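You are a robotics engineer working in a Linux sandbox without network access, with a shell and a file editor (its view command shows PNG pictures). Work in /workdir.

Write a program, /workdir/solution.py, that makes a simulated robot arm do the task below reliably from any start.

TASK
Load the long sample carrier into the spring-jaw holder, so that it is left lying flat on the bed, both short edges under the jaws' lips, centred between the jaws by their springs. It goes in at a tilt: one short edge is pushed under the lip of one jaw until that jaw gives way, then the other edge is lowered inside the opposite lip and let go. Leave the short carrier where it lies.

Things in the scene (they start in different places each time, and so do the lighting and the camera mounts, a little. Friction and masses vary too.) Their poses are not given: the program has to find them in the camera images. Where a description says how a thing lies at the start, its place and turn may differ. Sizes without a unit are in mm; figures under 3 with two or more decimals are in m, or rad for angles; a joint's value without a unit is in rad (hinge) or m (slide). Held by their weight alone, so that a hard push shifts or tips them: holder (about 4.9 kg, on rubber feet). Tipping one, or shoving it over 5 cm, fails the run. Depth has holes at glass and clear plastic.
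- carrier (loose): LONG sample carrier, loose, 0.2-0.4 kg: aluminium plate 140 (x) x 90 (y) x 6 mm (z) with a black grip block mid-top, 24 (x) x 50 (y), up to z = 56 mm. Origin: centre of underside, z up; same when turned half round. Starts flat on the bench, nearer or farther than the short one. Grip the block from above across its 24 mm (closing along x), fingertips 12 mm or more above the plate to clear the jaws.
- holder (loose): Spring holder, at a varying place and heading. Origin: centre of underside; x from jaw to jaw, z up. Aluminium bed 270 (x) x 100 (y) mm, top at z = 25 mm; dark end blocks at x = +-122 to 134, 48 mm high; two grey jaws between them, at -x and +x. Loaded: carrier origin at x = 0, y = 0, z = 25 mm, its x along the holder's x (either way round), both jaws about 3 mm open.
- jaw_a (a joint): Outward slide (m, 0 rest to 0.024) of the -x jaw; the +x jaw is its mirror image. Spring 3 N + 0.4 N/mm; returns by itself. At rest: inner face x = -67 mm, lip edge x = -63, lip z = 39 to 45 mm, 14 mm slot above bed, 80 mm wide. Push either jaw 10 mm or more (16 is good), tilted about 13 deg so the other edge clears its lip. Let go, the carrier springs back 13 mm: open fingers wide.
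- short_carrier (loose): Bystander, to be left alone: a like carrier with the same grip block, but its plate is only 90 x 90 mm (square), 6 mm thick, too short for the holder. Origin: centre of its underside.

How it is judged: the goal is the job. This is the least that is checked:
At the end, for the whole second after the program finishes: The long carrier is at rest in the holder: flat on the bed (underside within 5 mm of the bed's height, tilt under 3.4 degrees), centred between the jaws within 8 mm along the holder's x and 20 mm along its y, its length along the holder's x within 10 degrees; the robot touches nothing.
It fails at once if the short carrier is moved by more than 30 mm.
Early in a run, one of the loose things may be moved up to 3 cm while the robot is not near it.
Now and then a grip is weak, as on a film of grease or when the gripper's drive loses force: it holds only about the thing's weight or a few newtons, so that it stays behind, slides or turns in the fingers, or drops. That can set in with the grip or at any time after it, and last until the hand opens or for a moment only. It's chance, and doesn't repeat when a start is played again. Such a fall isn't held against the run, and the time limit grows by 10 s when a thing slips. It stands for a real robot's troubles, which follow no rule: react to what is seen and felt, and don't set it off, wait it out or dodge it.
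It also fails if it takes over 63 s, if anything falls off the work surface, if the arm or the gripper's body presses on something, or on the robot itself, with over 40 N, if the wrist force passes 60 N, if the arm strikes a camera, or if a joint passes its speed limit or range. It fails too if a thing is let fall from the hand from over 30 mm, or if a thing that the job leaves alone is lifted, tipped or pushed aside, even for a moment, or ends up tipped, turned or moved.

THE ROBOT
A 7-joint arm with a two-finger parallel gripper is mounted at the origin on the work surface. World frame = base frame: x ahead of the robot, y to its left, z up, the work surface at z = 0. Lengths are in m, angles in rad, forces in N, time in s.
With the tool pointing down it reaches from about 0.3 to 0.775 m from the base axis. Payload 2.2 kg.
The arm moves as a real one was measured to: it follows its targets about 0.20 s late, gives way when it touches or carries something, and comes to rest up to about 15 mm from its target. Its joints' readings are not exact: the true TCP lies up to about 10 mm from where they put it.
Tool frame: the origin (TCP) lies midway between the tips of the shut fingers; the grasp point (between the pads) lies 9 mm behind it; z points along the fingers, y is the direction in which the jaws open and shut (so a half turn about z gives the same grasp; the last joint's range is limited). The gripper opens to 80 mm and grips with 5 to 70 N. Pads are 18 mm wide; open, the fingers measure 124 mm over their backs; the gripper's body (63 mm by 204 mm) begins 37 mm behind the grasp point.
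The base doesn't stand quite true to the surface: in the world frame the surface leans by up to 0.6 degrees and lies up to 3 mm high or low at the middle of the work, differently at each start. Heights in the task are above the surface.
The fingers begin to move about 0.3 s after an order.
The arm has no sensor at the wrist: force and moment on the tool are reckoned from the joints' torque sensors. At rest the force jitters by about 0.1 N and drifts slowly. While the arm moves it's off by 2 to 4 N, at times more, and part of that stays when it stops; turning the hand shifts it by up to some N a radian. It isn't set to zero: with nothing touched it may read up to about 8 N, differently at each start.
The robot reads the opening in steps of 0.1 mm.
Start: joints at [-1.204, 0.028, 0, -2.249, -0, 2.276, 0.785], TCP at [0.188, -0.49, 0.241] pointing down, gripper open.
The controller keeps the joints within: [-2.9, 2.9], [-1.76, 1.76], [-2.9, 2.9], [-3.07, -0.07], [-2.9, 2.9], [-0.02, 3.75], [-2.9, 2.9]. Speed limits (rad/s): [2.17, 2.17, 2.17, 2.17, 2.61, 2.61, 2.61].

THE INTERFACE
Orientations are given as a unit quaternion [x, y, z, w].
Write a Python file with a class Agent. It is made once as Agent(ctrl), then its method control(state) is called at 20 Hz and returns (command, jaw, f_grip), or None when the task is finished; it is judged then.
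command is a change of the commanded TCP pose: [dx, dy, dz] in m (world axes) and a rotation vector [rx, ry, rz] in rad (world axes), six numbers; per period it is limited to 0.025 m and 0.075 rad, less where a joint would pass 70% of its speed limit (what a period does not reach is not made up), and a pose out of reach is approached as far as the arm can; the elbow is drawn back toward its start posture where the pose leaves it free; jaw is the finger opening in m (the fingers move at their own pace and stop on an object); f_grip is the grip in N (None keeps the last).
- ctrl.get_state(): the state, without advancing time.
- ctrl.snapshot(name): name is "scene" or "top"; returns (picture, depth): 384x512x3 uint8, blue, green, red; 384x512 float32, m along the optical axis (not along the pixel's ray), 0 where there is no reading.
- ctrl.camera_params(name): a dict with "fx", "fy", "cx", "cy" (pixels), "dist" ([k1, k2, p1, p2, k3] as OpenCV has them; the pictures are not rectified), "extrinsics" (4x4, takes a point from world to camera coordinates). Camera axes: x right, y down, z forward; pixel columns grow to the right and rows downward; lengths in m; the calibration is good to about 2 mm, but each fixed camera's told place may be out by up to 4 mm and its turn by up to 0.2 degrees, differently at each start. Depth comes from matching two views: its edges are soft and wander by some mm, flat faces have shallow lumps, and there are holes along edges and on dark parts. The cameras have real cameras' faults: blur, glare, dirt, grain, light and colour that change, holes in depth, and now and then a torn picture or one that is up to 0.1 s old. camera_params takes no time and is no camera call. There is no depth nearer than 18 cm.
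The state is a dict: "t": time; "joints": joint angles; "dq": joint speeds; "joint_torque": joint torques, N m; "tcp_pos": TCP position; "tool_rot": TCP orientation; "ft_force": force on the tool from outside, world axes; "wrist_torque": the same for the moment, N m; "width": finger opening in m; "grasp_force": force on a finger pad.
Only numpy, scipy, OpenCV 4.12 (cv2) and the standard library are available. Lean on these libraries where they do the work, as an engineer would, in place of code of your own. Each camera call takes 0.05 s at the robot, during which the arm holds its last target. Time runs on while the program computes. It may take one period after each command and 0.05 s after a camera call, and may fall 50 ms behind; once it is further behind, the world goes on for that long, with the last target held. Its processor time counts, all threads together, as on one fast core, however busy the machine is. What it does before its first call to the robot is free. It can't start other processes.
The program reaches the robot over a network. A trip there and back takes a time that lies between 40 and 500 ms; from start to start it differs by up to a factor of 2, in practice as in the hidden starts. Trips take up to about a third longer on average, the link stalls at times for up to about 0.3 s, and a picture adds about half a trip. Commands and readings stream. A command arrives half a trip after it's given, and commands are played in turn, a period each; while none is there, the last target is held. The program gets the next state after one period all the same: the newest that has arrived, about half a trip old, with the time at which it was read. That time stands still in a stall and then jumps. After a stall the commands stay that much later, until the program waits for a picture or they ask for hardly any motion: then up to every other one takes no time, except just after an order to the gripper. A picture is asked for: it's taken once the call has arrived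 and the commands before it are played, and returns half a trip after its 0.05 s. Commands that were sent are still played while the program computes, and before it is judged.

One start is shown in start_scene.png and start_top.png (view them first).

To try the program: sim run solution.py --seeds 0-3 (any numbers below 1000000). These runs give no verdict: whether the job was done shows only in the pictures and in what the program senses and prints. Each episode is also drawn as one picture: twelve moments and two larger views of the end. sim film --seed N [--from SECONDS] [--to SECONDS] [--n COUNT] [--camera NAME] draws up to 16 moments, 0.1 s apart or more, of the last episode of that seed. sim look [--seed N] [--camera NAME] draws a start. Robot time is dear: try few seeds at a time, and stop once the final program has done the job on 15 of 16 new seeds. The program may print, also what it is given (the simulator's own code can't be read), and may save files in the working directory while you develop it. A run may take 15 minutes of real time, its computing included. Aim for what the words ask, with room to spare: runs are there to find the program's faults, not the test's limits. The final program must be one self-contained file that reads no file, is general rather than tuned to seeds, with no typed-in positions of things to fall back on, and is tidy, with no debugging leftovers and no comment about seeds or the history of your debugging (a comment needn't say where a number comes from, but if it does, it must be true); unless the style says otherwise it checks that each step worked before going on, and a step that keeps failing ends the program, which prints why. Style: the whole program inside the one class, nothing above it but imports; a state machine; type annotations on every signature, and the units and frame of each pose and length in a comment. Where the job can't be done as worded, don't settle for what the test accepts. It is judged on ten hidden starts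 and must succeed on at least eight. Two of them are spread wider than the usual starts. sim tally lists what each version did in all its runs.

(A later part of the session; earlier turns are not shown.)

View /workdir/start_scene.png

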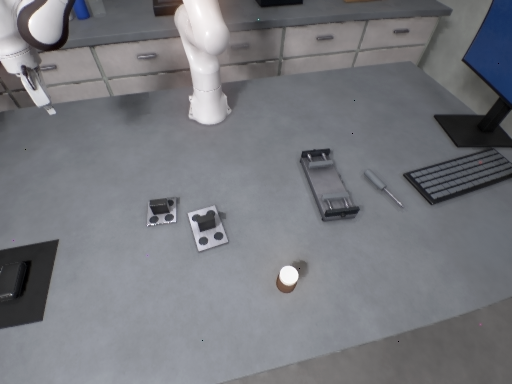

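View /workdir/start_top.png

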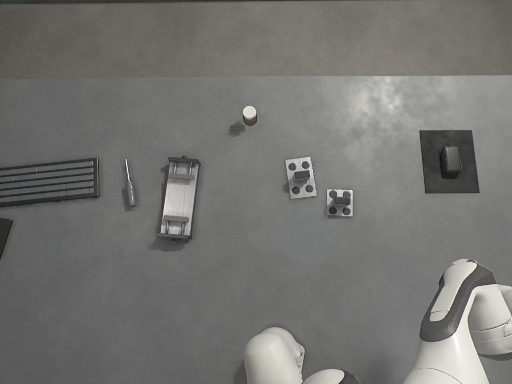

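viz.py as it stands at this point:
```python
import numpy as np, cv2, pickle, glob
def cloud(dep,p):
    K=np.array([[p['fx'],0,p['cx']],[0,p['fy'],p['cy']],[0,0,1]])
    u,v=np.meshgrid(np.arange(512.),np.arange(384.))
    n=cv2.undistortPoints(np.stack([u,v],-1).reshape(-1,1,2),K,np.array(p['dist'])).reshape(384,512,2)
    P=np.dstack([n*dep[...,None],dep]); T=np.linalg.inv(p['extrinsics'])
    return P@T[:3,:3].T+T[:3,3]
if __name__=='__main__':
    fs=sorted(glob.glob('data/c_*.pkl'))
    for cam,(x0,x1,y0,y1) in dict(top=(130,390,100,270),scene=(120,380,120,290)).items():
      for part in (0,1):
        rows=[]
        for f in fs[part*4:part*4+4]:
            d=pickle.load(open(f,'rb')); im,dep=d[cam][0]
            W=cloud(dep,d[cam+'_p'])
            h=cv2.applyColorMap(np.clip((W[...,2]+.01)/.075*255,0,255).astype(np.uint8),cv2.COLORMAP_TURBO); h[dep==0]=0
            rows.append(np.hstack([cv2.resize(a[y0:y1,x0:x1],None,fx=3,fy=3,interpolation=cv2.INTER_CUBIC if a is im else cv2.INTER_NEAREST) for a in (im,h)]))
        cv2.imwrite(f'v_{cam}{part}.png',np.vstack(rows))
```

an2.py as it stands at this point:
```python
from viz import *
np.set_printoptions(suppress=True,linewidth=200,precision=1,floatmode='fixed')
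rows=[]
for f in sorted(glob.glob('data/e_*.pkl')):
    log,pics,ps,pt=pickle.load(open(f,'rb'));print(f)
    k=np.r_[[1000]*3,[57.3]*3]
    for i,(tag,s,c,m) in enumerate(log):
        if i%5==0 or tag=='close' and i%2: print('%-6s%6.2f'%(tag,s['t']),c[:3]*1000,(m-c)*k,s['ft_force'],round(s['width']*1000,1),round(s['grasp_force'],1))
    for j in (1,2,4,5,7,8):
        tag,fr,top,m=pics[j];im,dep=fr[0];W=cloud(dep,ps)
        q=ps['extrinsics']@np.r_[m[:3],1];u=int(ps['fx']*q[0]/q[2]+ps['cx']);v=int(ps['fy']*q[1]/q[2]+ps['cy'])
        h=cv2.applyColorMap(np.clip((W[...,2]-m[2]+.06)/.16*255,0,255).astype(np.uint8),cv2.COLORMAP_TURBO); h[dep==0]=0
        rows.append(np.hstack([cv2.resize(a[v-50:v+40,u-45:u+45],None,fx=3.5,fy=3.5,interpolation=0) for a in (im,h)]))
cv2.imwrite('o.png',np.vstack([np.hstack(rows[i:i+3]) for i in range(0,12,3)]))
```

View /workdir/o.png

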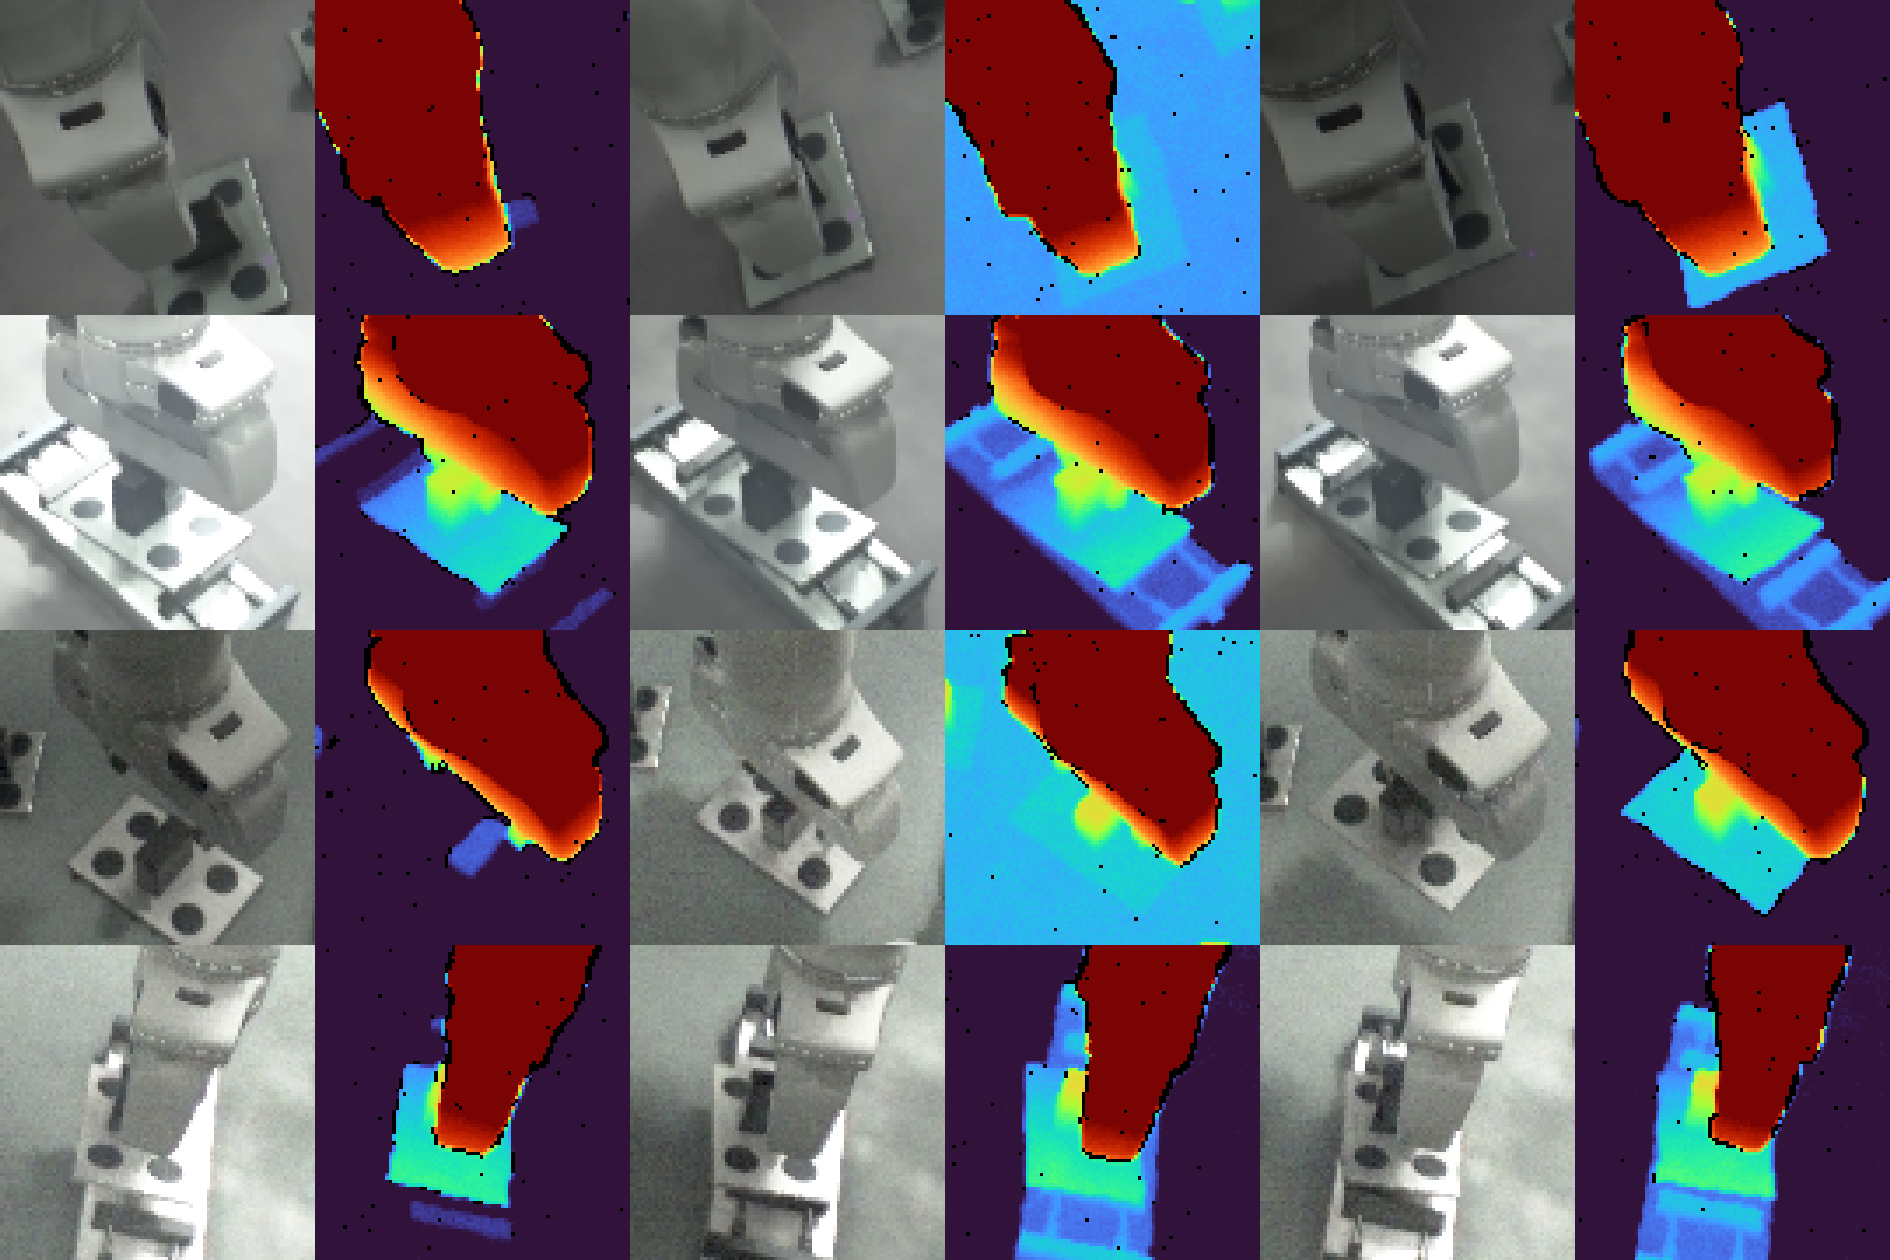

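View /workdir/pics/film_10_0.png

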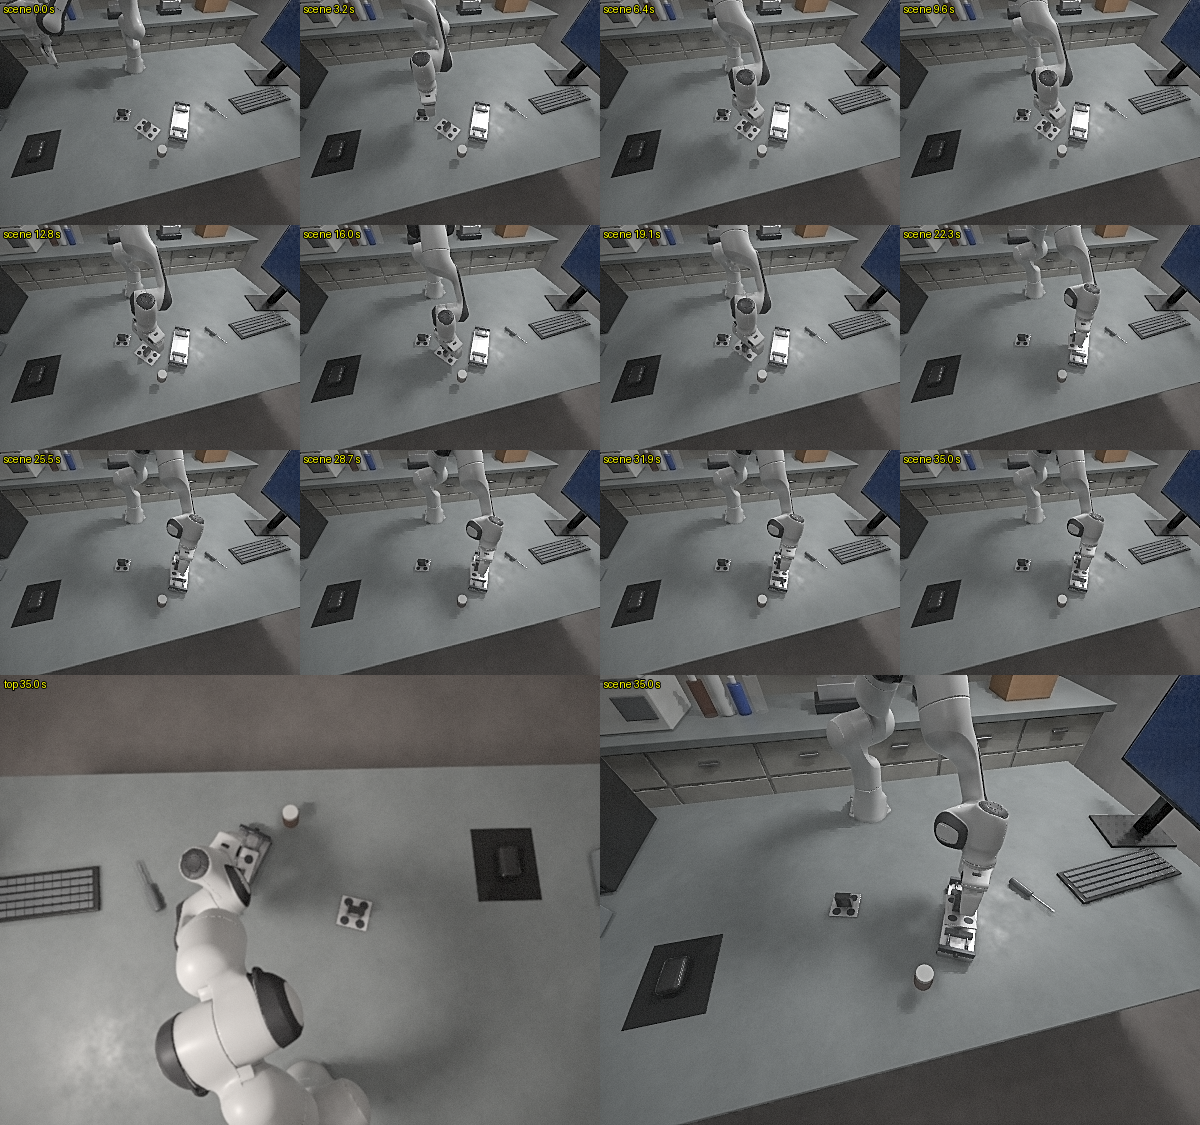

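```bash
cd /workdir; cat > solution.py <<'E'
from collections import Counter, deque
from typing import Any, Callable, Generator, Optional, Sequence

import cv2
import numpy as np
from scipy.optimize import least_squares
from scipy.spatial.transform import Rotation


class Agent:
    """Loads the long carrier into the spring-jaw holder.

    States, when all goes well:
        survey > approach > grasp > lift > carry > lower > push > flatten > release > survey
    The last survey finds the carrier loaded and ends the program. A step that fails leads, through
    set_down if the carrier is still held, to release and a new survey, which starts again from
    wherever the carrier lies. A state is a generator: it yields once per control period and
    returns the name of the next state.

    Lengths are in m, angles in rad, forces in N. Poses are 4x4 matrices; "coordinates" are
    [x, y, z, roll, pitch, yaw]. Frames:
        world    the robot's base; the hand's pose is read and commanded in it.
        bench    the world as the scene camera sees it, levelled so that the bench top is z = 0. It
                 is a few mm off the world: the grasp tolerates that, and `in_hand` absorbs it.
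        hand     origin at the TCP, x along the closing direction, z up the fingers.
        carrier, holder   as in the task; x is chosen to point away from the robot.
    """

    Steps = Generator[None, None, Any]

    # Parts (m). A box is (x0, x1, y0, y1, z0, z1) in its part's frame.
    HALF_LENGTH = 0.070   # carrier: origin to a short edge
    BLOCK_TOP = 0.056     # carrier: height of the grip block
    BED = 0.025           # holder: height of the bed
    SLOT = 0.014          # holder: gap between bed and lip
    LIP = 0.063           # holder: |x| of a lip's edge at rest
    FACE = 0.067          # holder: |x| of a jaw's inner face at rest
    BLOCK = (-0.012, 0.012, -0.025, 0.025, 0.006, BLOCK_TOP)
    LONG = np.array([(-HALF_LENGTH, HALF_LENGTH, -0.045, 0.045, 0.0, 0.006), BLOCK])
    SHORT = np.array([(-0.045, 0.045, -0.045, 0.045, 0.0, 0.006), BLOCK])

    # Plan (m, rad). "Edge" is the lower corner of the carrier's short edge that goes in first.
    GRIP_HEIGHT = 0.030   # fingertips above the carrier's underside
    HOVER_HEIGHT = 0.115  # the same, before going down to grasp
    TILT = np.radians(14.0)
    EDGE_CLEAR = 0.048    # holder |x| of the edge while it is lowered past the lip
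    EDGE_PUSHED = 0.084   # holder |x| of the edge with the jaw pushed open
    OPEN = 0.080          # finger opening
    GRIP_FORCE = 60.0     # N
    FORCE_LIMIT = 25.0    # N of change in the tool force at which a motion is broken off
    MAX_TRIES = {"survey": 6, "push": 7}

    # Servo.
    PERIOD = 0.05         # s
    LAG = 6               # periods from a command to seeing it in the readings
    GAIN = 1.8            # 1/s, integral gain on the hand's coordinates
    DEADBAND = np.array([0.0005] * 3 + [0.003] * 3)       # m, rad (world)
    MAX_BIAS = np.array([0.045, 0.045, 0.025, 0.12, 0.12, 0.20])  # m, rad (world)
    TOOL_TO_HAND = Rotation.from_matrix([[0, 1, 0], [1, 0, 0], [0, 0, -1]])

    # Depth fitting.
    PLANAR = (0, 1, 5)    # coordinates left free for a part that stands flat
    SPATIAL = (0, 1, 2, 3, 4, 5)
    GOOD_MATCH = 0.7      # share of a model's visible pixels that must agree with the depth

    def __init__(self, ctrl: Any) -> None:
        self.ctrl = ctrl
        camera = ctrl.camera_params("scene")
        self.intrinsics = np.array([[camera["fx"], 0, camera["cx"]], [0, camera["fy"], camera["cy"]], [0, 0, 1]])
        self.distortion = np.asarray(camera["dist"], float)
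        self.camera = np.linalg.inv(camera["extrinsics"])  # pose in the world; in the bench frame once levelled
        self.rays = np.empty(0)     # per pixel, bench frame, scaled to 1 m of depth
        self.depth = np.empty(0)    # m, latest picture
        self.points = np.empty(0)   # m, bench frame, per pixel
        self.usable = np.empty(0)   # pixels that have depth and do not show the robot
        self.hand_seen = np.eye(4)  # hand pose (world) when the picture was taken

        self.holder = np.eye(4)     # bench frame
        self.carrier = np.eye(4)    # bench frame, as last seen
        self.in_hand = np.eye(4)    # carrier pose in the hand frame
        self.rest = np.eye(4)       # bench frame: where the carrier is put if it must be let go
        self.travel_height = 0.0    # m, bench frame: carrier's underside on the way to the holder
        self.side = -1              # sign of holder x at the jaw that is pushed

        self.reading = ctrl.get_state()
        self.fresh = True                      # whether the reading is newer than the one before
        self.goal = self.measured()            # hand coordinates wanted (world)
        self.sent = self.goal.copy()           # hand coordinates commanded so far (world)
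        self.goals = deque([self.goal] * (self.LAG + 2), maxlen=self.LAG + 2)
        self.bias = np.zeros(6)                # m, rad (world): added to the goal against sag and friction
        self.empty_bias = np.zeros(6)          # the same, as it was with the hand empty
        self.lowest_bias = -self.MAX_BIAS[2]   # m (world z): bounds how hard the servo presses down
        self.free_force = np.array(self.reading["ft_force"])  # N (world), read while touching nothing
        self.jaw = self.OPEN
        self.holding = False

        self.states: dict[str, Callable[[], Agent.Steps]] = {
            step.__name__: step for step in (self.survey, self.approach, self.grasp, self.lift, self.carry,
                                             self.lower, self.push, self.flatten, self.set_down, self.release)}
        self.tries: Counter[str] = Counter()
        self.trouble = ""
        self.state = ""
        self.steps: Optional[Agent.Steps] = None
        self.enter("survey")

    # ------------------------------------------------------------------ state machine

    def control(self, state: dict[str, Any]) -> Optional[tuple[np.ndarray, float, float]]:
        self.fresh = state["t"] > self.reading["t"]
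        self.reading = state
        if self.holding and state["width"] < 0.015:
            self.holding = False
            self.enter(self.failed("the carrier slipped out of the fingers", "release"))
        while self.steps is not None:
            try:
                next(self.steps)
                return self.servo(), self.jaw, self.GRIP_FORCE
            except StopIteration as finished:
                self.enter(finished.value)
        return None

    def enter(self, name: str) -> None:
        """Switches state, or gives up if that state has been tried too often."""
        self.tries[name] += 1
        if self.tries[name] > self.MAX_TRIES.get(name, np.inf):
            if self.holding:
                self.tries["survey"] = self.MAX_TRIES["survey"]
                name = "set_down"
            else:
                print(f"Giving up after repeated failures; the last: {self.trouble}")
                name = "done"
        self.state = name
        self.steps = None if name == "done" else self.states[name]()

    def failed(self, why: str, next_state: str) -> str:
        self.trouble = f"{self.state}: {why}"
        print(f"{self.reading['t']:.1f} s, {self.trouble}")
        return next_state

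    def survey(self) -> Steps:
        """Finds the holder and the long carrier from scratch, with the hand out of the way."""
        yield
        self.look()
        if not self.find_holder():
            return self.failed("the holder was not found", "release")
        if not self.find_carrier():
            return self.failed("the long carrier was not found upright", "release")
        x, y, z, roll, pitch, yaw = self.in_holder()
        if self.lies_flat() and abs(x) < 0.005 and abs(y) < 0.012 and abs(yaw) < np.radians(6):
            print(f"Loaded: x {x * 1e3:.1f} mm, y {y * 1e3:.1f} mm, {(z - self.BED) * 1e3:.1f} mm above the bed, "
                  f"tilt {np.degrees(np.hypot(roll, pitch)):.1f} deg, turn {np.degrees(yaw):.1f} deg")
            return "done"
        self.travel_height = self.clear_height()
        return "approach"

    def approach(self) -> Steps:
        """Brings the open hand over the grip block and checks that the carrier is still there."""
        yield from self.move(self.carrier @ self.pose(z=self.HOVER_HEIGHT), speed=0.35)
        if not (yield from self.settle(0.004)):
            return self.failed("the hand did not get above the carrier", "release")
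        self.look()
        seen, match = self.fit(self.LONG, self.carrier, self.PLANAR, [(self.holder_boxes(), self.holder)])
        if match < self.GOOD_MATCH:
            return self.failed("the carrier is not where it was", "release")
        if self.differ(seen, self.carrier, 0.005, np.radians(5)):
            self.carrier = seen
            yield from self.move(self.carrier @ self.pose(z=self.HOVER_HEIGHT), speed=0.08)
        return "grasp"

    def grasp(self) -> Steps:
        self.free_force = np.array(self.reading["ft_force"])
        yield from self.move(self.carrier @ self.pose(z=self.GRIP_HEIGHT), speed=0.12)
        if not (yield from self.settle(0.002)):
            return self.failed("the fingers did not get down beside the block", "release")
        self.empty_bias = self.bias.copy()
        self.jaw = 0.0
        for _ in range(40):
            yield
            if self.grip_is_firm():
                break
        yield from self.wait(0.15)
        if not self.grip_is_firm():
            return self.failed("no firm grip on the block", "release")
        self.holding = True
        self.in_hand = self.pose(z=-self.GRIP_HEIGHT)
        self.rest = self.carrier
        self.side = self.side_under_lip() or -1
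        if not self.side_under_lip():
            return "lift"
        # An edge that is already under a lip cannot be lifted: carry on from there.
        self.lowest_bias = self.bias[2] - 0.003
        if not self.track():
            return self.failed("the carrier was not seen in the hand", "release")
        return "flatten" if self.lies_flat() else "push"

    def lift(self) -> Steps:
        x, y, _, roll, pitch, yaw = self.coordinates(self.carrier)
        raised = self.pose(x, y, self.travel_height, roll, pitch, yaw)
        if not (yield from self.move_carrier(raised, speed=0.14)):
            return self.failed("the carrier is caught", "set_down")
        yield from self.wait(0.4)
        if not self.track():
            return self.failed("the carrier was not seen in the hand", "set_down")
        if not self.grip_is_firm() or self.has_slipped():
            return self.failed("the carrier is slipping", "set_down")
        return "carry"

    def carry(self) -> Steps:
        """Takes the carrier over the holder, tilting it on the way, and sights the two together."""
        above = self.seat(self.EDGE_CLEAR, self.travel_height - self.BED - 0.017, self.TILT)
        if not (yield from self.move_carrier(above, speed=0.25)):
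            return self.failed("something is in the way", "set_down")
        yield from self.settle(0.004)
        seen = self.track()
        self.rest = self.seat(0.055, 0.0, np.radians(10))  # leaning on the other jaw
        if not seen:
            return self.failed("the carrier was not seen over the holder", "set_down")
        if self.has_slipped():
            return self.failed("the carrier has slipped", "set_down")
        return "lower"

    def lower(self) -> Steps:
        """Brings the edge down to the bed, just short of the lip."""
        self.free_force = np.array(self.reading["ft_force"])
        yield from self.move_carrier(self.seat(self.EDGE_CLEAR, 0.025, self.TILT), speed=0.08)
        self.lowest_bias = self.bias[2] - 0.010
        yield from self.move_carrier(self.seat(self.EDGE_CLEAR, 0.001, self.TILT), speed=0.04)
        yield from self.settle(0.002)
        if not self.track() or self.has_slipped():
            return self.failed("the carrier has slipped", "set_down")
        if self.edge(self.side)[2] > self.BED + 0.006:
            return self.failed("the edge did not reach the bed", "set_down")
        self.lowest_bias = self.bias[2] - 0.004
        return "push"

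    def push(self) -> Steps:
        """Slides the edge under the lip and opens that jaw until the other edge will clear its lip."""
        self.rest = self.seat(0.055, 0.0, np.radians(10))
        yield from self.move_carrier(self.seat(self.EDGE_PUSHED, 0.001, self.TILT), speed=0.035)
        yield from self.settle(0.002, timeout=2.5)
        if not self.track() or self.has_slipped() or not self.grip_is_firm():
            return self.failed("the carrier has slipped", "set_down")
        edge = self.edge(self.side)
        if edge[2] > self.BED + 0.007:
            return self.failed("the edge is not under the lip", "set_down")
        if self.side * edge[0] < self.EDGE_PUSHED - 0.0035 or abs(self.in_holder()[1]) > 0.008:
            return self.failed("the jaw is not pushed squarely open yet", "push")
        return "flatten"

    def flatten(self) -> Steps:
        """Lowers the other edge inside its lip, with the jaw held open."""
        yield from self.move_carrier(self.seat(self.EDGE_PUSHED, 0.0, 0.0), speed=0.03, turn_rate=0.25)
        yield from self.settle(0.002, timeout=1.0)
        if not self.track():
            return self.failed("the carrier was not seen in the hand", "release")
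        if self.edge(-self.side)[2] > self.BED + self.SLOT / 2:
            return self.failed("the other edge did not go down", "push")
        return "release"

    def set_down(self) -> Steps:
        """Puts the held carrier on its resting place, so that it can be gripped anew."""
        self.free_force = np.array(self.reading["ft_force"])
        now = self.pose(*self.measured()) @ self.in_hand
        if np.linalg.norm(now[:2, 3] - self.rest[:2, 3]) > 0.04:
            above = self.rest.copy()
            above[2, 3] = max(now[2, 3], above[2, 3])
            yield from self.move_carrier(above, speed=0.2)
        self.lowest_bias = self.bias[2] - 0.008
        yield from self.move_carrier(self.rest, speed=0.08)
        yield from self.settle(0.003, timeout=0.8)
        return "release"

    def release(self) -> Steps:
        """Opens wide while easing off the arm's push, then draws back out of the camera's way."""
        self.holding = False
        self.jaw = self.OPEN
        self.goal = self.measured()
        self.bias = self.sent - self.goal
        for remaining in range(14, 0, -1):
            self.bias += (self.empty_bias - self.bias) / remaining
            yield
        for _ in range(30):
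            if self.reading["width"] > self.OPEN - 0.004:
                break
            yield
        self.lowest_bias = -self.MAX_BIAS[2]
        self.free_force = np.array(self.reading["ft_force"])
        yield from self.move(self.pose(*self.goal) @ self.pose(z=0.06), speed=0.15)
        away = self.goal[:2] - self.camera[:2, 3]
        spot = self.goal[:2] + 0.10 * away / np.linalg.norm(away)  # m, world
        spot *= max(1.0, 0.35 / np.linalg.norm(spot))
        yield from self.move(self.pose(*spot, 0.22, yaw=self.goal[5]), speed=0.3)
        yield from self.wait(0.3)
        return "survey"

    # ------------------------------------------------------------------ checks and geometry

    def grip_is_firm(self) -> bool:
        return 0.021 < self.reading["width"] < 0.028 and self.reading["grasp_force"] > self.GRIP_FORCE / 3

    def has_slipped(self) -> bool:
        """Whether the block has slid or turned too far in the fingers to push with."""
        _, y, z, roll, _, _ = self.coordinates(self.in_hand)
        return z < -self.GRIP_HEIGHT - 0.016 or abs(y) > 0.025 or abs(roll) > np.radians(15)

    def in_holder(self) -> np.ndarray:
        """The carrier's coordinates in the holder frame, its heading taken either way round."""
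        return self.coordinates(self.facing(np.linalg.inv(self.holder) @ self.carrier, np.array([1.0, 0.0])))

    def edge(self, side: int) -> np.ndarray:
        """Middle (m, holder frame) of the lower corner of the carrier's short edge on that side."""
        return (self.pose(*self.in_holder()) @ [side * self.HALF_LENGTH, 0, 0, 1])[:3]

    def lies_flat(self) -> bool:
        _, _, z, roll, pitch, _ = self.in_holder()
        return abs(z - self.BED) < 0.004 and np.hypot(roll, pitch) < np.radians(3)

    def is_under_lip(self, side: int) -> bool:
        x, y, z = self.edge(side)
        reach = side * x + 0.04 * abs(np.sin(self.in_holder()[5]))  # m, holder |x| of its foremost corner
        return self.LIP - 0.004 < reach < 0.1 and abs(y) < 0.06 and abs(z - self.BED) < self.SLOT - 0.004

    def side_under_lip(self) -> int:
        """Sign of holder x at a jaw that has an edge of the carrier under its lip; 0 if none has."""
        return next((side for side in (-1, 1) if self.is_under_lip(side)), 0)

    def seat(self, reach: float, height: float, tilt: float) -> np.ndarray:
        """Carrier pose (bench) with its edge `reach` m out towards the pushed jaw and `height` m over the bed."""
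        edge = self.pose(self.side * reach, 0.0, self.BED + height, pitch=self.side * tilt)
        return self.holder @ edge @ self.pose(-self.side * self.HALF_LENGTH)

    def clear_height(self) -> float:
        """Height (m, bench) for the carrier's underside that clears what is seen on its way."""
        start, way = self.carrier[:2, 3], self.holder[:2, 3] - self.carrier[:2, 3]
        points = self.points[self.usable]
        offset = points[:, :2] - start
        along = np.clip(offset @ way / (way @ way + 1e-9), 0, 1)
        beside = np.linalg.norm(offset - along[:, None] * way, axis=1) < 0.11
        heights = np.sort(points[beside & (np.linalg.norm(offset, axis=1) > 0.045), 2])
        return float(np.clip(heights[-10] + 0.035, 0.085, 0.18))

    @staticmethod
    def pose(x: float = 0.0, y: float = 0.0, z: float = 0.0,
             roll: float = 0.0, pitch: float = 0.0, yaw: float = 0.0) -> np.ndarray:
        matrix = np.eye(4)
        matrix[:3, :3] = Rotation.from_euler("xyz", [roll, pitch, yaw]).as_matrix()
        matrix[:3, 3] = x, y, z
        return matrix

    @staticmethod
    def coordinates(pose: np.ndarray) -> np.ndarray:
        return np.r_[pose[:3, 3], Rotation.from_matrix(pose[:3, :3]).as_euler("xyz")]

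    def facing(self, pose: np.ndarray, direction: np.ndarray) -> np.ndarray:
        """The pose or its half turn, whichever has its x axis along the horizontal direction."""
        return pose if pose[:2, 0] @ direction >= 0 else pose @ self.pose(yaw=np.pi)

    def differ(self, first: np.ndarray, second: np.ndarray, distance: float, angle: float) -> bool:
        change = self.coordinates(np.linalg.inv(first) @ second)
        return np.linalg.norm(change[:3]) > distance or np.linalg.norm(change[3:]) > angle

    # ------------------------------------------------------------------ motion

    def measured(self) -> np.ndarray:
        """The hand's coordinates (world) in the latest reading."""
        turn = Rotation.from_quat(self.reading["tool_rot"]) * self.TOOL_TO_HAND
        return np.r_[self.reading["tcp_pos"], turn.as_euler("xyz")]

    def overloaded(self) -> bool:
        return np.linalg.norm(self.reading["ft_force"] - self.free_force) > self.FORCE_LIMIT

    def servo(self) -> np.ndarray:
        """This period's command (m, rad, world axes). The error is integrated only in slow motion."""
        self.goals.append(self.goal)
        travel = np.abs(self.goals[-1] - self.goals[0]) / (self.PERIOD * (self.LAG + 1))  # m/s, rad/s
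        if self.overloaded():
            self.bias *= 0.9
        elif self.fresh and self.state != "release" and travel[:3].max() < 0.05 and travel[3:].max() < 0.3:
            error = self.goals[1] - self.measured()
            self.bias += self.GAIN * self.PERIOD * (error - np.clip(error, -self.DEADBAND, self.DEADBAND))
            self.bias = np.clip(self.bias, -self.MAX_BIAS, self.MAX_BIAS)
            self.bias[2] = max(self.bias[2], self.lowest_bias)
        step = self.goal + self.bias - self.sent
        step /= max(1.0, np.linalg.norm(step[:3]) / 0.024, np.linalg.norm(step[3:]) / 0.07)
        before = Rotation.from_euler("xyz", self.sent[3:])
        self.sent = self.sent + step
        return np.r_[step[:3], (Rotation.from_euler("xyz", self.sent[3:]) * before.inv()).as_rotvec()]

    def move(self, hand: np.ndarray, speed: float, turn_rate: float = 1.3) -> Steps:
        """Eases the goal to a hand pose (world), peaking at `speed` m/s or `turn_rate` rad/s.

        Returns False if the tool force broke the motion off.
        """
        start = self.goal
        change = self.coordinates(hand) - start
        duration = np.pi / 2 * max(np.linalg.norm(change[:3]) / speed, np.linalg.norm(change[3:]) / turn_rate)
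        for phase in np.linspace(0, np.pi, int(duration / self.PERIOD) + 3)[1:]:
            if self.overloaded():
                self.goal = self.measured()
                return False
            self.goal = start + change * (1 - np.cos(phase)) / 2
            yield
        return True

    def move_carrier(self, carrier: np.ndarray, speed: float, turn_rate: float = 0.8) -> Steps:
        """Like move, for a pose (bench) of the held carrier."""
        return (yield from self.move(carrier @ np.linalg.inv(self.in_hand), speed, turn_rate))

    def settle(self, tolerance: float, timeout: float = 2.0) -> Steps:
        """Waits until the hand is still and within `tolerance` m of the goal, or for `timeout` s.

        Returns whether it ended up reasonably near.
        """
        recent: deque[np.ndarray] = deque(maxlen=4)
        for period in range(int(timeout / self.PERIOD)):
            yield
            if self.fresh:
                recent.append(self.measured()[:3])
            error = self.goal - self.measured()
            near = np.linalg.norm(error[:3]) < tolerance and np.abs(error[3:]).max() < 10 * tolerance
            if period >= self.LAG and near and len(recent) == 4 and np.ptp(recent, axis=0).max() < tolerance / 3:
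                return True
        return np.linalg.norm((self.goal - self.measured())[:3]) < 0.008

    def wait(self, seconds: float) -> Steps:
        for _ in range(round(seconds / self.PERIOD)):
            yield

    # ------------------------------------------------------------------ vision

    def look(self) -> None:
        """Takes the median of three depth pictures and masks the robot out of it."""
        frames = [self.ctrl.snapshot("scene")[1] for _ in range(2)]
        self.reading = self.ctrl.get_state()
        self.hand_seen = self.pose(*self.measured())
        self.depth = np.median(frames + [self.ctrl.snapshot("scene")[1]], axis=0).astype(np.float32)
        if not self.rays.size:
            self.level_camera()
        self.points = self.camera[:3, 3] + self.rays * self.depth[..., None]
        x, y, z = np.moveaxis((self.points - self.hand_seen[:3, 3]) @ self.hand_seen[:3, :3], -1, 0)  # m, hand
        body = (z > 0.032) & (self.points[..., 2] > 0.06)
        fingers = (np.abs(x) < self.reading["width"] / 2 + 0.03) & (np.abs(y) < 0.02) & (z > -0.008)
        robot = ((body | fingers) & (self.depth > 0)).astype(np.uint8)
        self.usable = (self.depth > 0) & (cv2.dilate(robot, np.ones((5, 5), np.uint8)) == 0)

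    def level_camera(self) -> None:
        """Fits a plane to the bench top and corrects the camera's pose so that it becomes z = 0."""
        rows, columns = self.depth.shape
        pixels = np.dstack(np.meshgrid(np.arange(columns), np.arange(rows))).reshape(-1, 1, 2).astype(float)
        flat = cv2.undistortPoints(pixels, self.intrinsics, self.distortion).reshape(rows, columns, 2)
        rays = np.dstack([flat, np.ones((rows, columns))])  # camera frame
        points = (rays * self.depth[..., None])[self.depth > 0] @ self.camera[:3, :3].T + self.camera[:3, 3]
        points = points[self.in_workspace(points)]
        design = np.c_[np.ones(len(points)), points[:, :2]]
        plane = np.zeros(3)  # height (m) at the origin, slopes along x and y
        for band in (0.025, 0.008, 0.004, 0.003):
            near = np.abs(points[:, 2] - design @ plane) < band
            plane = np.linalg.lstsq(design[near], points[near, 2], rcond=None)[0]
        self.camera = self.pose(z=-plane[0], roll=-plane[2], pitch=plane[1]) @ self.camera
        self.rays = (rays @ self.camera[:3, :3].T).astype(np.float32)

    @staticmethod
    def in_workspace(points: np.ndarray) -> np.ndarray:
        """Which points (m, world or bench) lie ahead of the robot and about within its reach."""
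        return (points[..., 0] > 0.2) & (np.hypot(points[..., 0], points[..., 1]) < 0.88)

    def project(self, points: np.ndarray) -> np.ndarray:
        """Pixels (column, row) of points given in m in the bench frame."""
        local = (points - self.camera[:3, 3]) @ self.camera[:3, :3]
        return cv2.projectPoints(local, np.zeros(3), np.zeros(3), self.intrinsics, self.distortion)[0][:, 0]

    def holder_boxes(self, openings: Sequence[float] = (0.0, 0.0)) -> np.ndarray:
        """The holder's boxes (m, holder frame) with its -x and +x jaws slid out by `openings` m."""
        boxes = [(-0.135, 0.135, -0.05, 0.05, 0.0, self.BED)]
        for side, slide in zip((-1, 1), openings):
            back = 0.079 + slide
            for x0, x1, *rest in ((0.122, 0.134, -0.05, 0.05, self.BED, 0.048),            # end block
                                  (self.FACE + slide, back, -0.04, 0.04, self.BED, 0.045),  # jaw
                                  (self.LIP + slide, back, -0.04, 0.04, 0.039, 0.045),      # lip
                                  (back, 0.122, 0.022, 0.030, 0.029, 0.037),                # guide rods
                                  (back, 0.122, -0.030, -0.022, 0.029, 0.037)):
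                boxes.append((*sorted((side * x0, side * x1)), *rest))
        return np.array(boxes)

    def opened_holder(self) -> np.ndarray:
        """The holder's boxes with the jaws where the carrier's edges put them."""
        return self.holder_boxes([np.clip(side * self.edge(side)[0] - self.FACE, 0, 0.024) * self.is_under_lip(side)
                                  for side in (-1, 1)])

    def cast(self, boxes: np.ndarray, pose: np.ndarray, rays: np.ndarray) -> np.ndarray:
        """Depth (m) at which each ray meets the boxes at that pose (bench); inf where it misses."""
        eye = (self.camera[:3, 3] - pose[:3, 3]) @ pose[:3, :3]
        inverse = 1 / (pose[:3, :3].T.astype(np.float32) @ rays.reshape(-1, 3).T + 1e-12)
        depth = np.full(inverse.shape[1], np.inf, np.float32)
        for sides in (boxes.reshape(-1, 3, 2) - eye[:, None]).astype(np.float32):
            low, high = sides[:, :1] * inverse, sides[:, 1:] * inverse
            entry, leave = np.minimum(low, high).max(axis=0), np.maximum(low, high).min(axis=0)
            depth = np.where((entry < leave) & (entry < depth), entry, depth)
        return depth.reshape(rays.shape[:2])

    def comparer(self, boxes: np.ndarray, pose: np.ndarray, others: Sequence[tuple[np.ndarray, np.ndarray]],
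                 margin: int, samples: int) -> Callable[[np.ndarray, np.ndarray], tuple[np.ndarray, np.ndarray]]:
        """Makes a function that compares a model with the depth picture, in a window round these boxes.

        `others` are the (boxes, pose) of the parts around; poses are in the bench frame. The window has
        `margin` pixels to spare, and `samples` rays are cast per pixel along each axis.
        """
        corners = np.array([np.meshgrid(*box.reshape(3, 2)) for box in boxes]).swapaxes(0, 1).reshape(3, -1).T
        pixels = self.project(corners @ pose[:3, :3].T + pose[:3, 3]).astype(int)
        size = np.array(self.depth.shape[::-1])
        low, high = np.clip(pixels.min(axis=0) - margin, 0, size - 4), np.clip(pixels.max(axis=0) + margin, 4, size)
        window = np.s_[low[1]:high[1], low[0]:high[0]]
        depth, usable = self.depth[window], self.usable[window]
        rays = cv2.resize(self.rays[window], None, fx=samples, fy=samples)
        behind = -float(self.camera[2, 3]) / rays[..., 2]
        for other in others:
            behind = np.minimum(behind, self.cast(*other, rays))

        def compare(model: np.ndarray, at: np.ndarray) -> tuple[np.ndarray, np.ndarray]:
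            """Depth error (m) per pixel, and the usable pixels that would show the model."""
            front = self.cast(model, at, rays)
            expected = cv2.resize(np.minimum(front, behind), depth.shape[::-1], interpolation=cv2.INTER_AREA)
            error = cv2.GaussianBlur(expected, (0, 0), 0.6) - depth
            return np.where(usable, np.clip(error, -0.04, 0.04), 0), usable & (front < behind)[::samples, ::samples]

        return compare

    def fit(self, boxes: np.ndarray, guess: np.ndarray, free: Sequence[int],
            others: Sequence[tuple[np.ndarray, np.ndarray]]) -> tuple[np.ndarray, float]:
        """Fits a model to the depth, coarse then fine. Returns its pose (bench) and how well it matches."""
        units = np.array([0.001] * 3 + [0.015] * 3)[list(free)]  # m, rad: each moves the model about 1 mm

        def moved(change: np.ndarray) -> np.ndarray:
            full = np.zeros(6)
            full[list(free)] = change * units
            return guess @ self.pose(*full)

        def residuals(change: np.ndarray) -> np.ndarray:
            error = compare(boxes, moved(change))[0]
            if samples == 1:
                error = cv2.GaussianBlur(error, (0, 0), 2.0)[::2, ::2]
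            return np.r_[error.ravel() * 1000, 0.05 * change]

        def jacobian(change: np.ndarray) -> np.ndarray:
            return np.array([(residuals(change + step) - residuals(change - step)) / (2 * spread)
                             for step in spread * np.eye(len(free))]).T

        for margin, samples, spread, loss, scale in ((14, 1, 3.0, "soft_l1", 4.0), (5, 2, 1.0, "cauchy", 2.5)):
            compare = self.comparer(boxes, guess, others, margin, samples)
            guess = moved(least_squares(residuals, np.zeros(len(free)), jacobian, loss=loss, f_scale=scale,
                                        x_scale=10.0, ftol=2e-3, xtol=1e-2, max_nfev=15).x)
        error, shown = compare(boxes, guess)
        return guess, float(np.sum(np.abs(error[shown]) < 0.004) / max(shown.sum(), 150))

    def find_holder(self) -> bool:
        """Matches the holder's relief against a top view of the workspace at every heading, then fits it."""
        cell, half = 0.005, 32  # m per cell; cells from the template's middle to its border
        xs, ys = np.meshgrid(np.arange(0.1, 1.0, cell), np.arange(-0.7, 0.7, cell), indexing="ij")  # m, bench
        pixels = self.project(np.c_[xs.ravel(), ys.ravel(), np.full(xs.size, 0.03)]).reshape(*xs.shape, 2)
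        heights = np.where(self.usable, np.clip(self.points[..., 2], 0, 0.048), 0).astype(np.float32)
        top_view = cv2.remap(cv2.medianBlur(heights, 3), pixels.astype(np.float32), None, cv2.INTER_LINEAR)
        across = np.arange(-half, half + 1) * cell
        relief = np.zeros((len(across), len(across)), np.float32)
        for x0, x1, y0, y1, _, top in self.holder_boxes():
            relief = np.maximum(relief, top * np.outer((across > x0) & (across < x1), (across > y0) & (across < y1)))
        relief = relief.astype(np.float32)
        best, guess = -np.inf, np.eye(4)
        for heading in range(-90, 90, 6):
            turn = cv2.getRotationMatrix2D((half, half), heading, 1.0)
            scores = cv2.matchTemplate(top_view, cv2.warpAffine(relief, turn, relief.shape), cv2.TM_CCOEFF_NORMED)
            _, score, _, (column, row) = cv2.minMaxLoc(scores)
            if score > best:
                middle = row + half, column + half
                best, guess = score, self.pose(xs[middle], ys[middle], yaw=np.radians(heading))
        holder, match = self.fit(self.holder_boxes(), guess, self.PLANAR, [])
        self.holder = self.facing(holder, holder[:2, 3])
        return match > 0.35  # a carrier on it may hide half

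    def block_guesses(self) -> list[np.ndarray]:
        """Level carrier poses (bench), one under each summit that has about the grip block's size."""
        local = (self.points - self.holder[:3, 3]) @ self.holder[:3, :3]  # m, holder frame
        on_holder = (np.abs(local[..., 0]) < 0.15) & (np.abs(local[..., 1]) < 0.06)
        tall = self.usable & self.in_workspace(self.points) & (local[..., 2] > np.where(on_holder, 0.054, 0.04))
        count, labels = cv2.connectedComponents(tall.astype(np.uint8))
        guesses = []
        for label in range(1, count):
            points = self.points[labels == label]
            if len(points) < 25:
                continue
            top = np.sort(points[:, 2])[-10]
            summit = points[points[:, 2] > top - 0.012, :2]
            variances, axes = np.linalg.eigh(np.cov(summit.T))
            width, length = np.sqrt(12 * variances)  # m
            if 0.048 < top < 0.13 and width < 0.04 and 0.02 < length < 0.075:
                heading = np.arctan2(axes[1, 0], axes[0, 0])
                guesses.append(self.pose(*summit.mean(axis=0), top - self.BLOCK_TOP, yaw=heading))
        return guesses

    def fit_carrier(self, guess: np.ndarray) -> tuple[np.ndarray, float]:
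        """Fits the long carrier near a guess (bench), swinging that about the block if it matches badly."""
        others = [(self.opened_holder(), self.holder)]
        best = guess, 0.0
        for roll, pitch, yaw in ((0, 0, 0), (0.35, 0, 0), (-0.35, 0, 0), (0, 0.3, 0), (0, -0.3, 0), (0, 0, np.pi / 2)):
            start = guess @ self.pose(0, 0, 0.045, roll, pitch, yaw) @ self.pose(z=-0.045)
            pose, match = self.fit(self.LONG, start, self.SPATIAL, others)
            if match > best[1]:
                best = pose, match
            if match > self.GOOD_MATCH + 0.08:
                break
        return best

    def is_short(self, guess: np.ndarray) -> bool:
        """Whether what stands at this guess (bench) is the short carrier, flat on the bench."""
        if abs(guess[2, 3]) > 0.005:
            return False
        flat = self.pose(*guess[:2, 3], yaw=self.coordinates(guess)[5])
        others = [(self.holder_boxes(), self.holder)]
        compare = self.comparer(self.LONG, flat, others, 5, 2)
        short, long = (np.minimum(np.abs(compare(model, self.fit(model, flat, self.PLANAR, others)[0])[0]), 0.006).sum()
                       for model in (self.SHORT, self.LONG))
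        return short < long

    def find_carrier(self) -> bool:
        """Finds the long carrier wherever it lies: on the bench, on the holder or leaning on it."""
        fits = []
        for guess in self.block_guesses():
            if not self.is_short(guess):
                self.carrier = guess
                fits.append(self.fit_carrier(guess))
        fits = [(pose, match) for pose, match in fits if match > self.GOOD_MATCH and pose[2, 2] > np.cos(0.6)]
        if not fits:
            return False
        pose = fits[np.argmax([match for _, match in fits])][0]
        self.carrier = self.facing(pose, pose[:2, 3])
        if np.linalg.norm(self.in_holder()[:2]) < 0.15:  # each hides part of the other
            self.holder = self.fit(self.opened_holder(), self.holder, self.PLANAR, [(self.LONG, self.carrier)])[0]
            self.carrier = self.fit_carrier(self.carrier)[0]
        if self.side_under_lip():
            self.carrier = self.facing(self.carrier, self.holder[:2, 0])
        return True

    def track(self) -> bool:
        """Looks at the held carrier and the holder, and updates their poses and `in_hand`."""
        self.look()
        self.carrier = self.hand_seen @ self.in_hand
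        carrier, match = self.fit_carrier(self.carrier)
        holder, holder_match = self.fit(self.opened_holder(), self.holder, self.PLANAR, [(self.LONG, carrier)])
        if holder_match > self.GOOD_MATCH and self.differ(holder, self.holder, 0.003, np.radians(2)):
            self.holder = holder
            carrier, match = self.fit_carrier(carrier)
        if match < self.GOOD_MATCH:
            return False
        self.carrier = carrier
        self.in_hand = np.linalg.inv(self.hand_seen) @ carrier
        return True
E
cat > off.py <<'E'
import pickle,glob,time,numpy as np
from solution import Agent
np.set_printoptions(suppress=True,linewidth=200,precision=1,floatmode='fixed')
K=np.r_[[1000]*3,[57.3]*3]
class C:
    def __init__(s,p,fr,st): s.p,s.fr,s.st,s.i=p,fr,st,0
    def camera_params(s,n): return s.p
    def get_state(s): return s.st
    def snapshot(s,n): s.i+=1; return s.fr[s.i%3]
if __name__=='__main__':
  for f in sorted(glob.glob('data/c_*.pkl')):
    d=pickle.load(open(f,'rb'));a=Agent(C(d['scene_p'],d['scene'],d['s']));t=time.time();a.look();t1=time.time();h=a.find_holder();t2=time.time();c=a.find_carrier()
    print(h,c,a.coordinates(a.holder)*K,a.coordinates(a.carrier)*K,len(a.block_guesses()),round(a.fit_carrier(a.carrier)[1],2),a.clear_height(),round(t1-t,2),round(t2-t1,2),round(time.time()-t2,2))
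  rng=np.random.default_rng(0)
  for f in sorted(glob.glob('data/e_*.pkl')):
    log,pics,ps,pt=pickle.load(open(f,'rb'));c=C(ps,pics[0][1],log[0][1]);a=Agent(c);a.look();a.find_holder();a.find_carrier();H=a.holder.copy();C0=a.carrier.copy()
    for tag,fr,top,m in pics[1:]:
        c.fr=fr;c.st=[l[1] for l in log if l[0]==tag][-1]
        if tag=='hover':
            a.look()
            for i in range(6):
                an=rng.uniform(0,6.3);p,mt=a.fit(a.LONG,C0@a.pose(.03*np.cos(an),.03*np.sin(an),yaw=rng.normal()*.1),a.PLANAR,[(a.holder_boxes(),H)]);print('hover',a.coordinates(np.linalg.inv(C0)@p)*K,round(mt,2))
        elif tag!='down':
            for i in range(3):
                a.in_hand=a.pose(*(np.r_[0,0,-.028,0,0,0]+rng.uniform(-1,1,6)*[.01,.01,.008,.1,.03,.03]));a.holder=H@a.pose(*(rng.uniform(-.022,.022,2)*(i==2)));t=time.time();ok=a.track();t=time.time()-t
                print(tag,ok,a.coordinates(a.in_hand)*K,a.edge(-1)*1000,a.coordinates(np.linalg.inv(H)@a.holder)[[0,1,5]]*K[[0,1,5]],round(a.fit_carrier(a.carrier)[1],2),round(t,2))
E
OMP_NUM_THREADS=1 python3 off.py
```

```text
True True [606.8 191.4   0.0   0.0   0.0 -26.2] [612.1 -17.9   0.0   0.2   0.4  41.0] 3 0.98 0.085 0.08 0.12 0.21
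True True [452.2 255.3   0.0   0.0   0.0 -22.4] [585.0 -56.5  -0.0  -0.1  -0.1  -7.7] 3 0.97 0.085 0.05 0.08 0.56
True True [611.8  84.0   0.0   0.0   0.0   4.5] [ 619.2 -307.9   -0.1    0.4   -0.1  -12.9] 3 0.95 0.085 0.04 0.11 0.24
True True [556.5 129.4   0.0   0.0   0.0  24.0] [ 590.1 -300.6   -0.1   -0.0    0.1   10.4] 3 0.94 0.085 0.04 0.11 0.26
True True [700.2 145.1   0.0   0.0   0.0 -22.5] [ 650.0 -173.1   -0.0   -0.2    0.3  -12.0] 3 0.97 0.085 0.04 0.09 0.47
True True [629.4  89.3   0.0   0.0   0.0 -11.4] [484.4 -99.3   0.0   0.2  -0.1 -17.0] 3 0.95 0.085 0.04 0.08 0.58
True True [643.4  78.4   0.0   0.0   0.0  -6.8] [ 543.2 -153.2    0.0    0.6    0.1  -20.9] 3 0.97 0.085 0.04 0.08 0.59
True True [563.5 221.1   0.0   0.0   0.0 -15.0] [640.8 -75.9   0.1   0.0   0.1  25.3] 3 0.98 0.085 0.06 0.1 0.43
hover [-0.0 -0.6  0.0  0.0  0.0  0.2] 0.99
hover [-0.1 -0.6  0.0 -0.0  0.0  0.3] 0.99
hover [-0.0 -0.6  0.0  0.0  0.0  0.2] 0.99
hover [-0.1 -0.6  0.0  0.0  0.0  0.2] 0.99
hover [ 0.0 -0.6  0.0  0.0  0.0  0.2] 0.99
hover [-0.0 -0.6  0.0  0.0  0.0  0.3] 0.99
close True [ -2.2  -5.5 -27.5   0.1  -1.2   0.4] [-221.2 -389.4   -0.5] [0.0 0.0 0.0] 1.0 0.12
close True [ -2.2  -5.6 -27.5   0.1  -1.2   0.4] [-221.2 -389.5   -0.5] [0.0 0.0 0.0] 1.0 0.1
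close True [ -2.2  -5.6 -27.5   0.1  -1.2   0.4] [-220.8 -389.6   -0.5] [-0.1  0.1 -0.0] 1.0 0.14
lift True [ -2.5  -4.9 -29.0   0.6  -1.7   0.2] [-215.3 -397.6   75.1] [0.0 0.0 0.0] 0.88 0.13
lift True [ -2.5  -4.9 -29.0   0.7  -1.7   0.2] [-215.3 -397.6   75.0] [0.0 0.0 0.0] 0.87 0.13
lift True [ -2.5  -4.9 -29.0   0.7  -1.8   0.3] [-214.8 -397.8   75.0] [-0.3  0.1 -0.0] 0.88 0.18
over True [ -7.6 -10.2 -25.7  -0.5   0.1   0.3] [-49.6 -11.4  58.0] [0.0 0.0 0.0] 0.92 0.13
over True [ -7.6 -10.2 -25.7  -0.7   0.1   0.2] [-49.5 -11.3  57.9] [0.0 0.0 0.0] 0.92 0.12
over True [ -7.7 -10.2 -25.8  -0.8   0.1   0.3] [-49.5 -11.5  57.8] [-0.1  0.1 -0.0] 0.92 0.17
low True [ -8.0 -11.3 -25.4  -1.3   0.6   0.1] [-52.7 -12.7  35.1] [0.0 0.0 0.0] 0.94 0.11
low True [ -8.1 -11.2 -25.4  -1.4   0.6   0.1] [-52.7 -12.7  35.0] [0.0 0.0 0.0] 0.94 0.12
low True [ -8.0 -11.3 -25.4  -1.3   0.6   0.0] [-52.5 -13.3  35.0] [-0.1  0.5 -0.1] 0.94 0.2
touch True [ -8.2 -11.3 -25.2  -1.2   0.8  -0.2] [-52.8 -11.7  26.0] [0.0 0.0 0.0] 0.94 0.12
touch True [ -8.2 -11.2 -25.2  -1.2   0.9  -0.2] [-52.7 -11.6  26.0] [0.0 0.0 0.0] 0.93 0.13
touch True [ -8.2 -11.3 -25.2  -1.3   0.9  -0.1] [-52.4 -12.5  26.0] [-0.3  0.5 -0.1] 0.94 0.14
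push True [ -7.5 -11.8 -24.8  -0.9   0.2  -0.2] [-71.8 -11.9  25.7] [0.0 0.0 0.0] 0.93 0.12
push True [ -7.5 -11.9 -24.8  -0.9   0.2  -0.2] [-71.7 -11.9  25.7] [0.0 0.0 0.0] 0.93 0.11
push True [ -7.5 -11.8 -24.7  -0.8   0.3  -0.4] [-71.4 -12.1  25.8] [-0.3  0.2 -0.1] 0.93 0.17
hover [-0.2  0.1  0.0 -0.0  0.0 -0.4] 0.98
hover [-0.2  0.1  0.0  0.0  0.0 -0.3] 0.98
hover [-0.2  0.1  0.0 -0.0  0.0 -0.1] 0.98
hover [-0.2  0.1  0.0  0.0  0.0 -0.4] 0.98
hover [-0.3  0.1  0.0  0.0  0.0 -0.2] 0.98
hover [-0.2  0.1  0.0 -0.0  0.0 -0.4] 0.98
close True [ -4.5  -4.2 -27.7   0.1  -0.2   7.6] [  62.2 -258.0    0.9] [0.0 0.0 0.0] 1.0 0.1
close True [ -4.4  -4.2 -27.7   0.1  -0.2   7.5] [  62.1 -257.9    0.9] [0.0 0.0 0.0] 1.0 0.11
close True [ -4.4  -4.2 -27.7   0.1  -0.2   7.6] [  62.4 -257.8    0.9] [ 0.0 -0.1 -0.1] 1.0 0.13
lift True [ -3.0  -3.3 -28.5  -0.7  -0.4   7.6] [  72.9 -252.3   79.3] [0.0 0.0 0.0] 0.92 0.09
lift True [ -3.2  -3.1 -28.3  -0.1  -0.4   7.5] [  72.6 -252.3   79.5] [0.0 0.0 0.0] 0.92 0.09
lift True [ -3.1  -3.2 -28.3  -0.5  -0.4   7.7] [  72.7 -252.3   79.5] [ 0.1 -0.1  0.0] 0.92 0.14
over True [ -5.0 -17.6 -28.6  -1.9  -0.2   8.0] [-54.4 -20.6  59.8] [0.0 0.0 0.0] 0.86 0.08
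over True [ -5.2 -17.5 -28.8  -2.4  -0.4   8.0] [-54.5 -20.5  59.2] [0.0 0.0 0.0] 0.86 0.08
over True [ -5.0 -17.5 -28.6  -1.9  -0.2   8.0] [-54.3 -20.4  59.7] [-0.1 -0.2 -0.0] 0.87 0.14
low True [ -7.1 -16.7 -28.7  -3.2  -0.5   8.2] [-47.8 -25.9  33.7] [0.0 0.0 0.0] 0.89 0.08
low True [ -7.0 -16.6 -28.7  -3.2  -0.5   8.3] [-47.7 -25.9  33.8] [0.0 0.0 0.0] 0.91 0.08
low True [ -7.0 -16.7 -28.8  -3.3  -0.5   8.5] [-47.4 -26.3  33.8] [-0.2  0.0 -0.1] 0.91 0.14
touch True [ -7.2 -16.9 -28.1  -3.6   0.8   7.8] [-46.4 -24.5  26.5] [0.0 0.0 0.0] 0.93 0.09
touch True [ -7.2 -17.0 -28.2  -3.6   0.8   7.9] [-46.4 -24.7  26.5] [0.0 0.0 0.0] 0.93 0.09
touch True [ -7.3 -17.0 -28.2  -3.6   0.8   7.9] [-46.3 -24.7  26.4] [-0.1 -0.1 -0.1] 0.93 0.14
push True [ -6.4 -16.3 -27.7  -1.2  -0.1   6.3] [-67.6 -12.1  24.4] [0.0 0.0 0.0] 0.91 0.08
push True [ -6.2 -15.8 -27.5  -0.8   0.1   5.5] [-67.7 -10.8  24.8] [0.0 0.0 0.0] 0.91 0.08
push True [ -6.4 -16.1 -27.5  -1.0  -0.0   6.1] [-67.3 -11.8  24.6] [-0.4 -0.1 -0.0] 0.91 0.14
```

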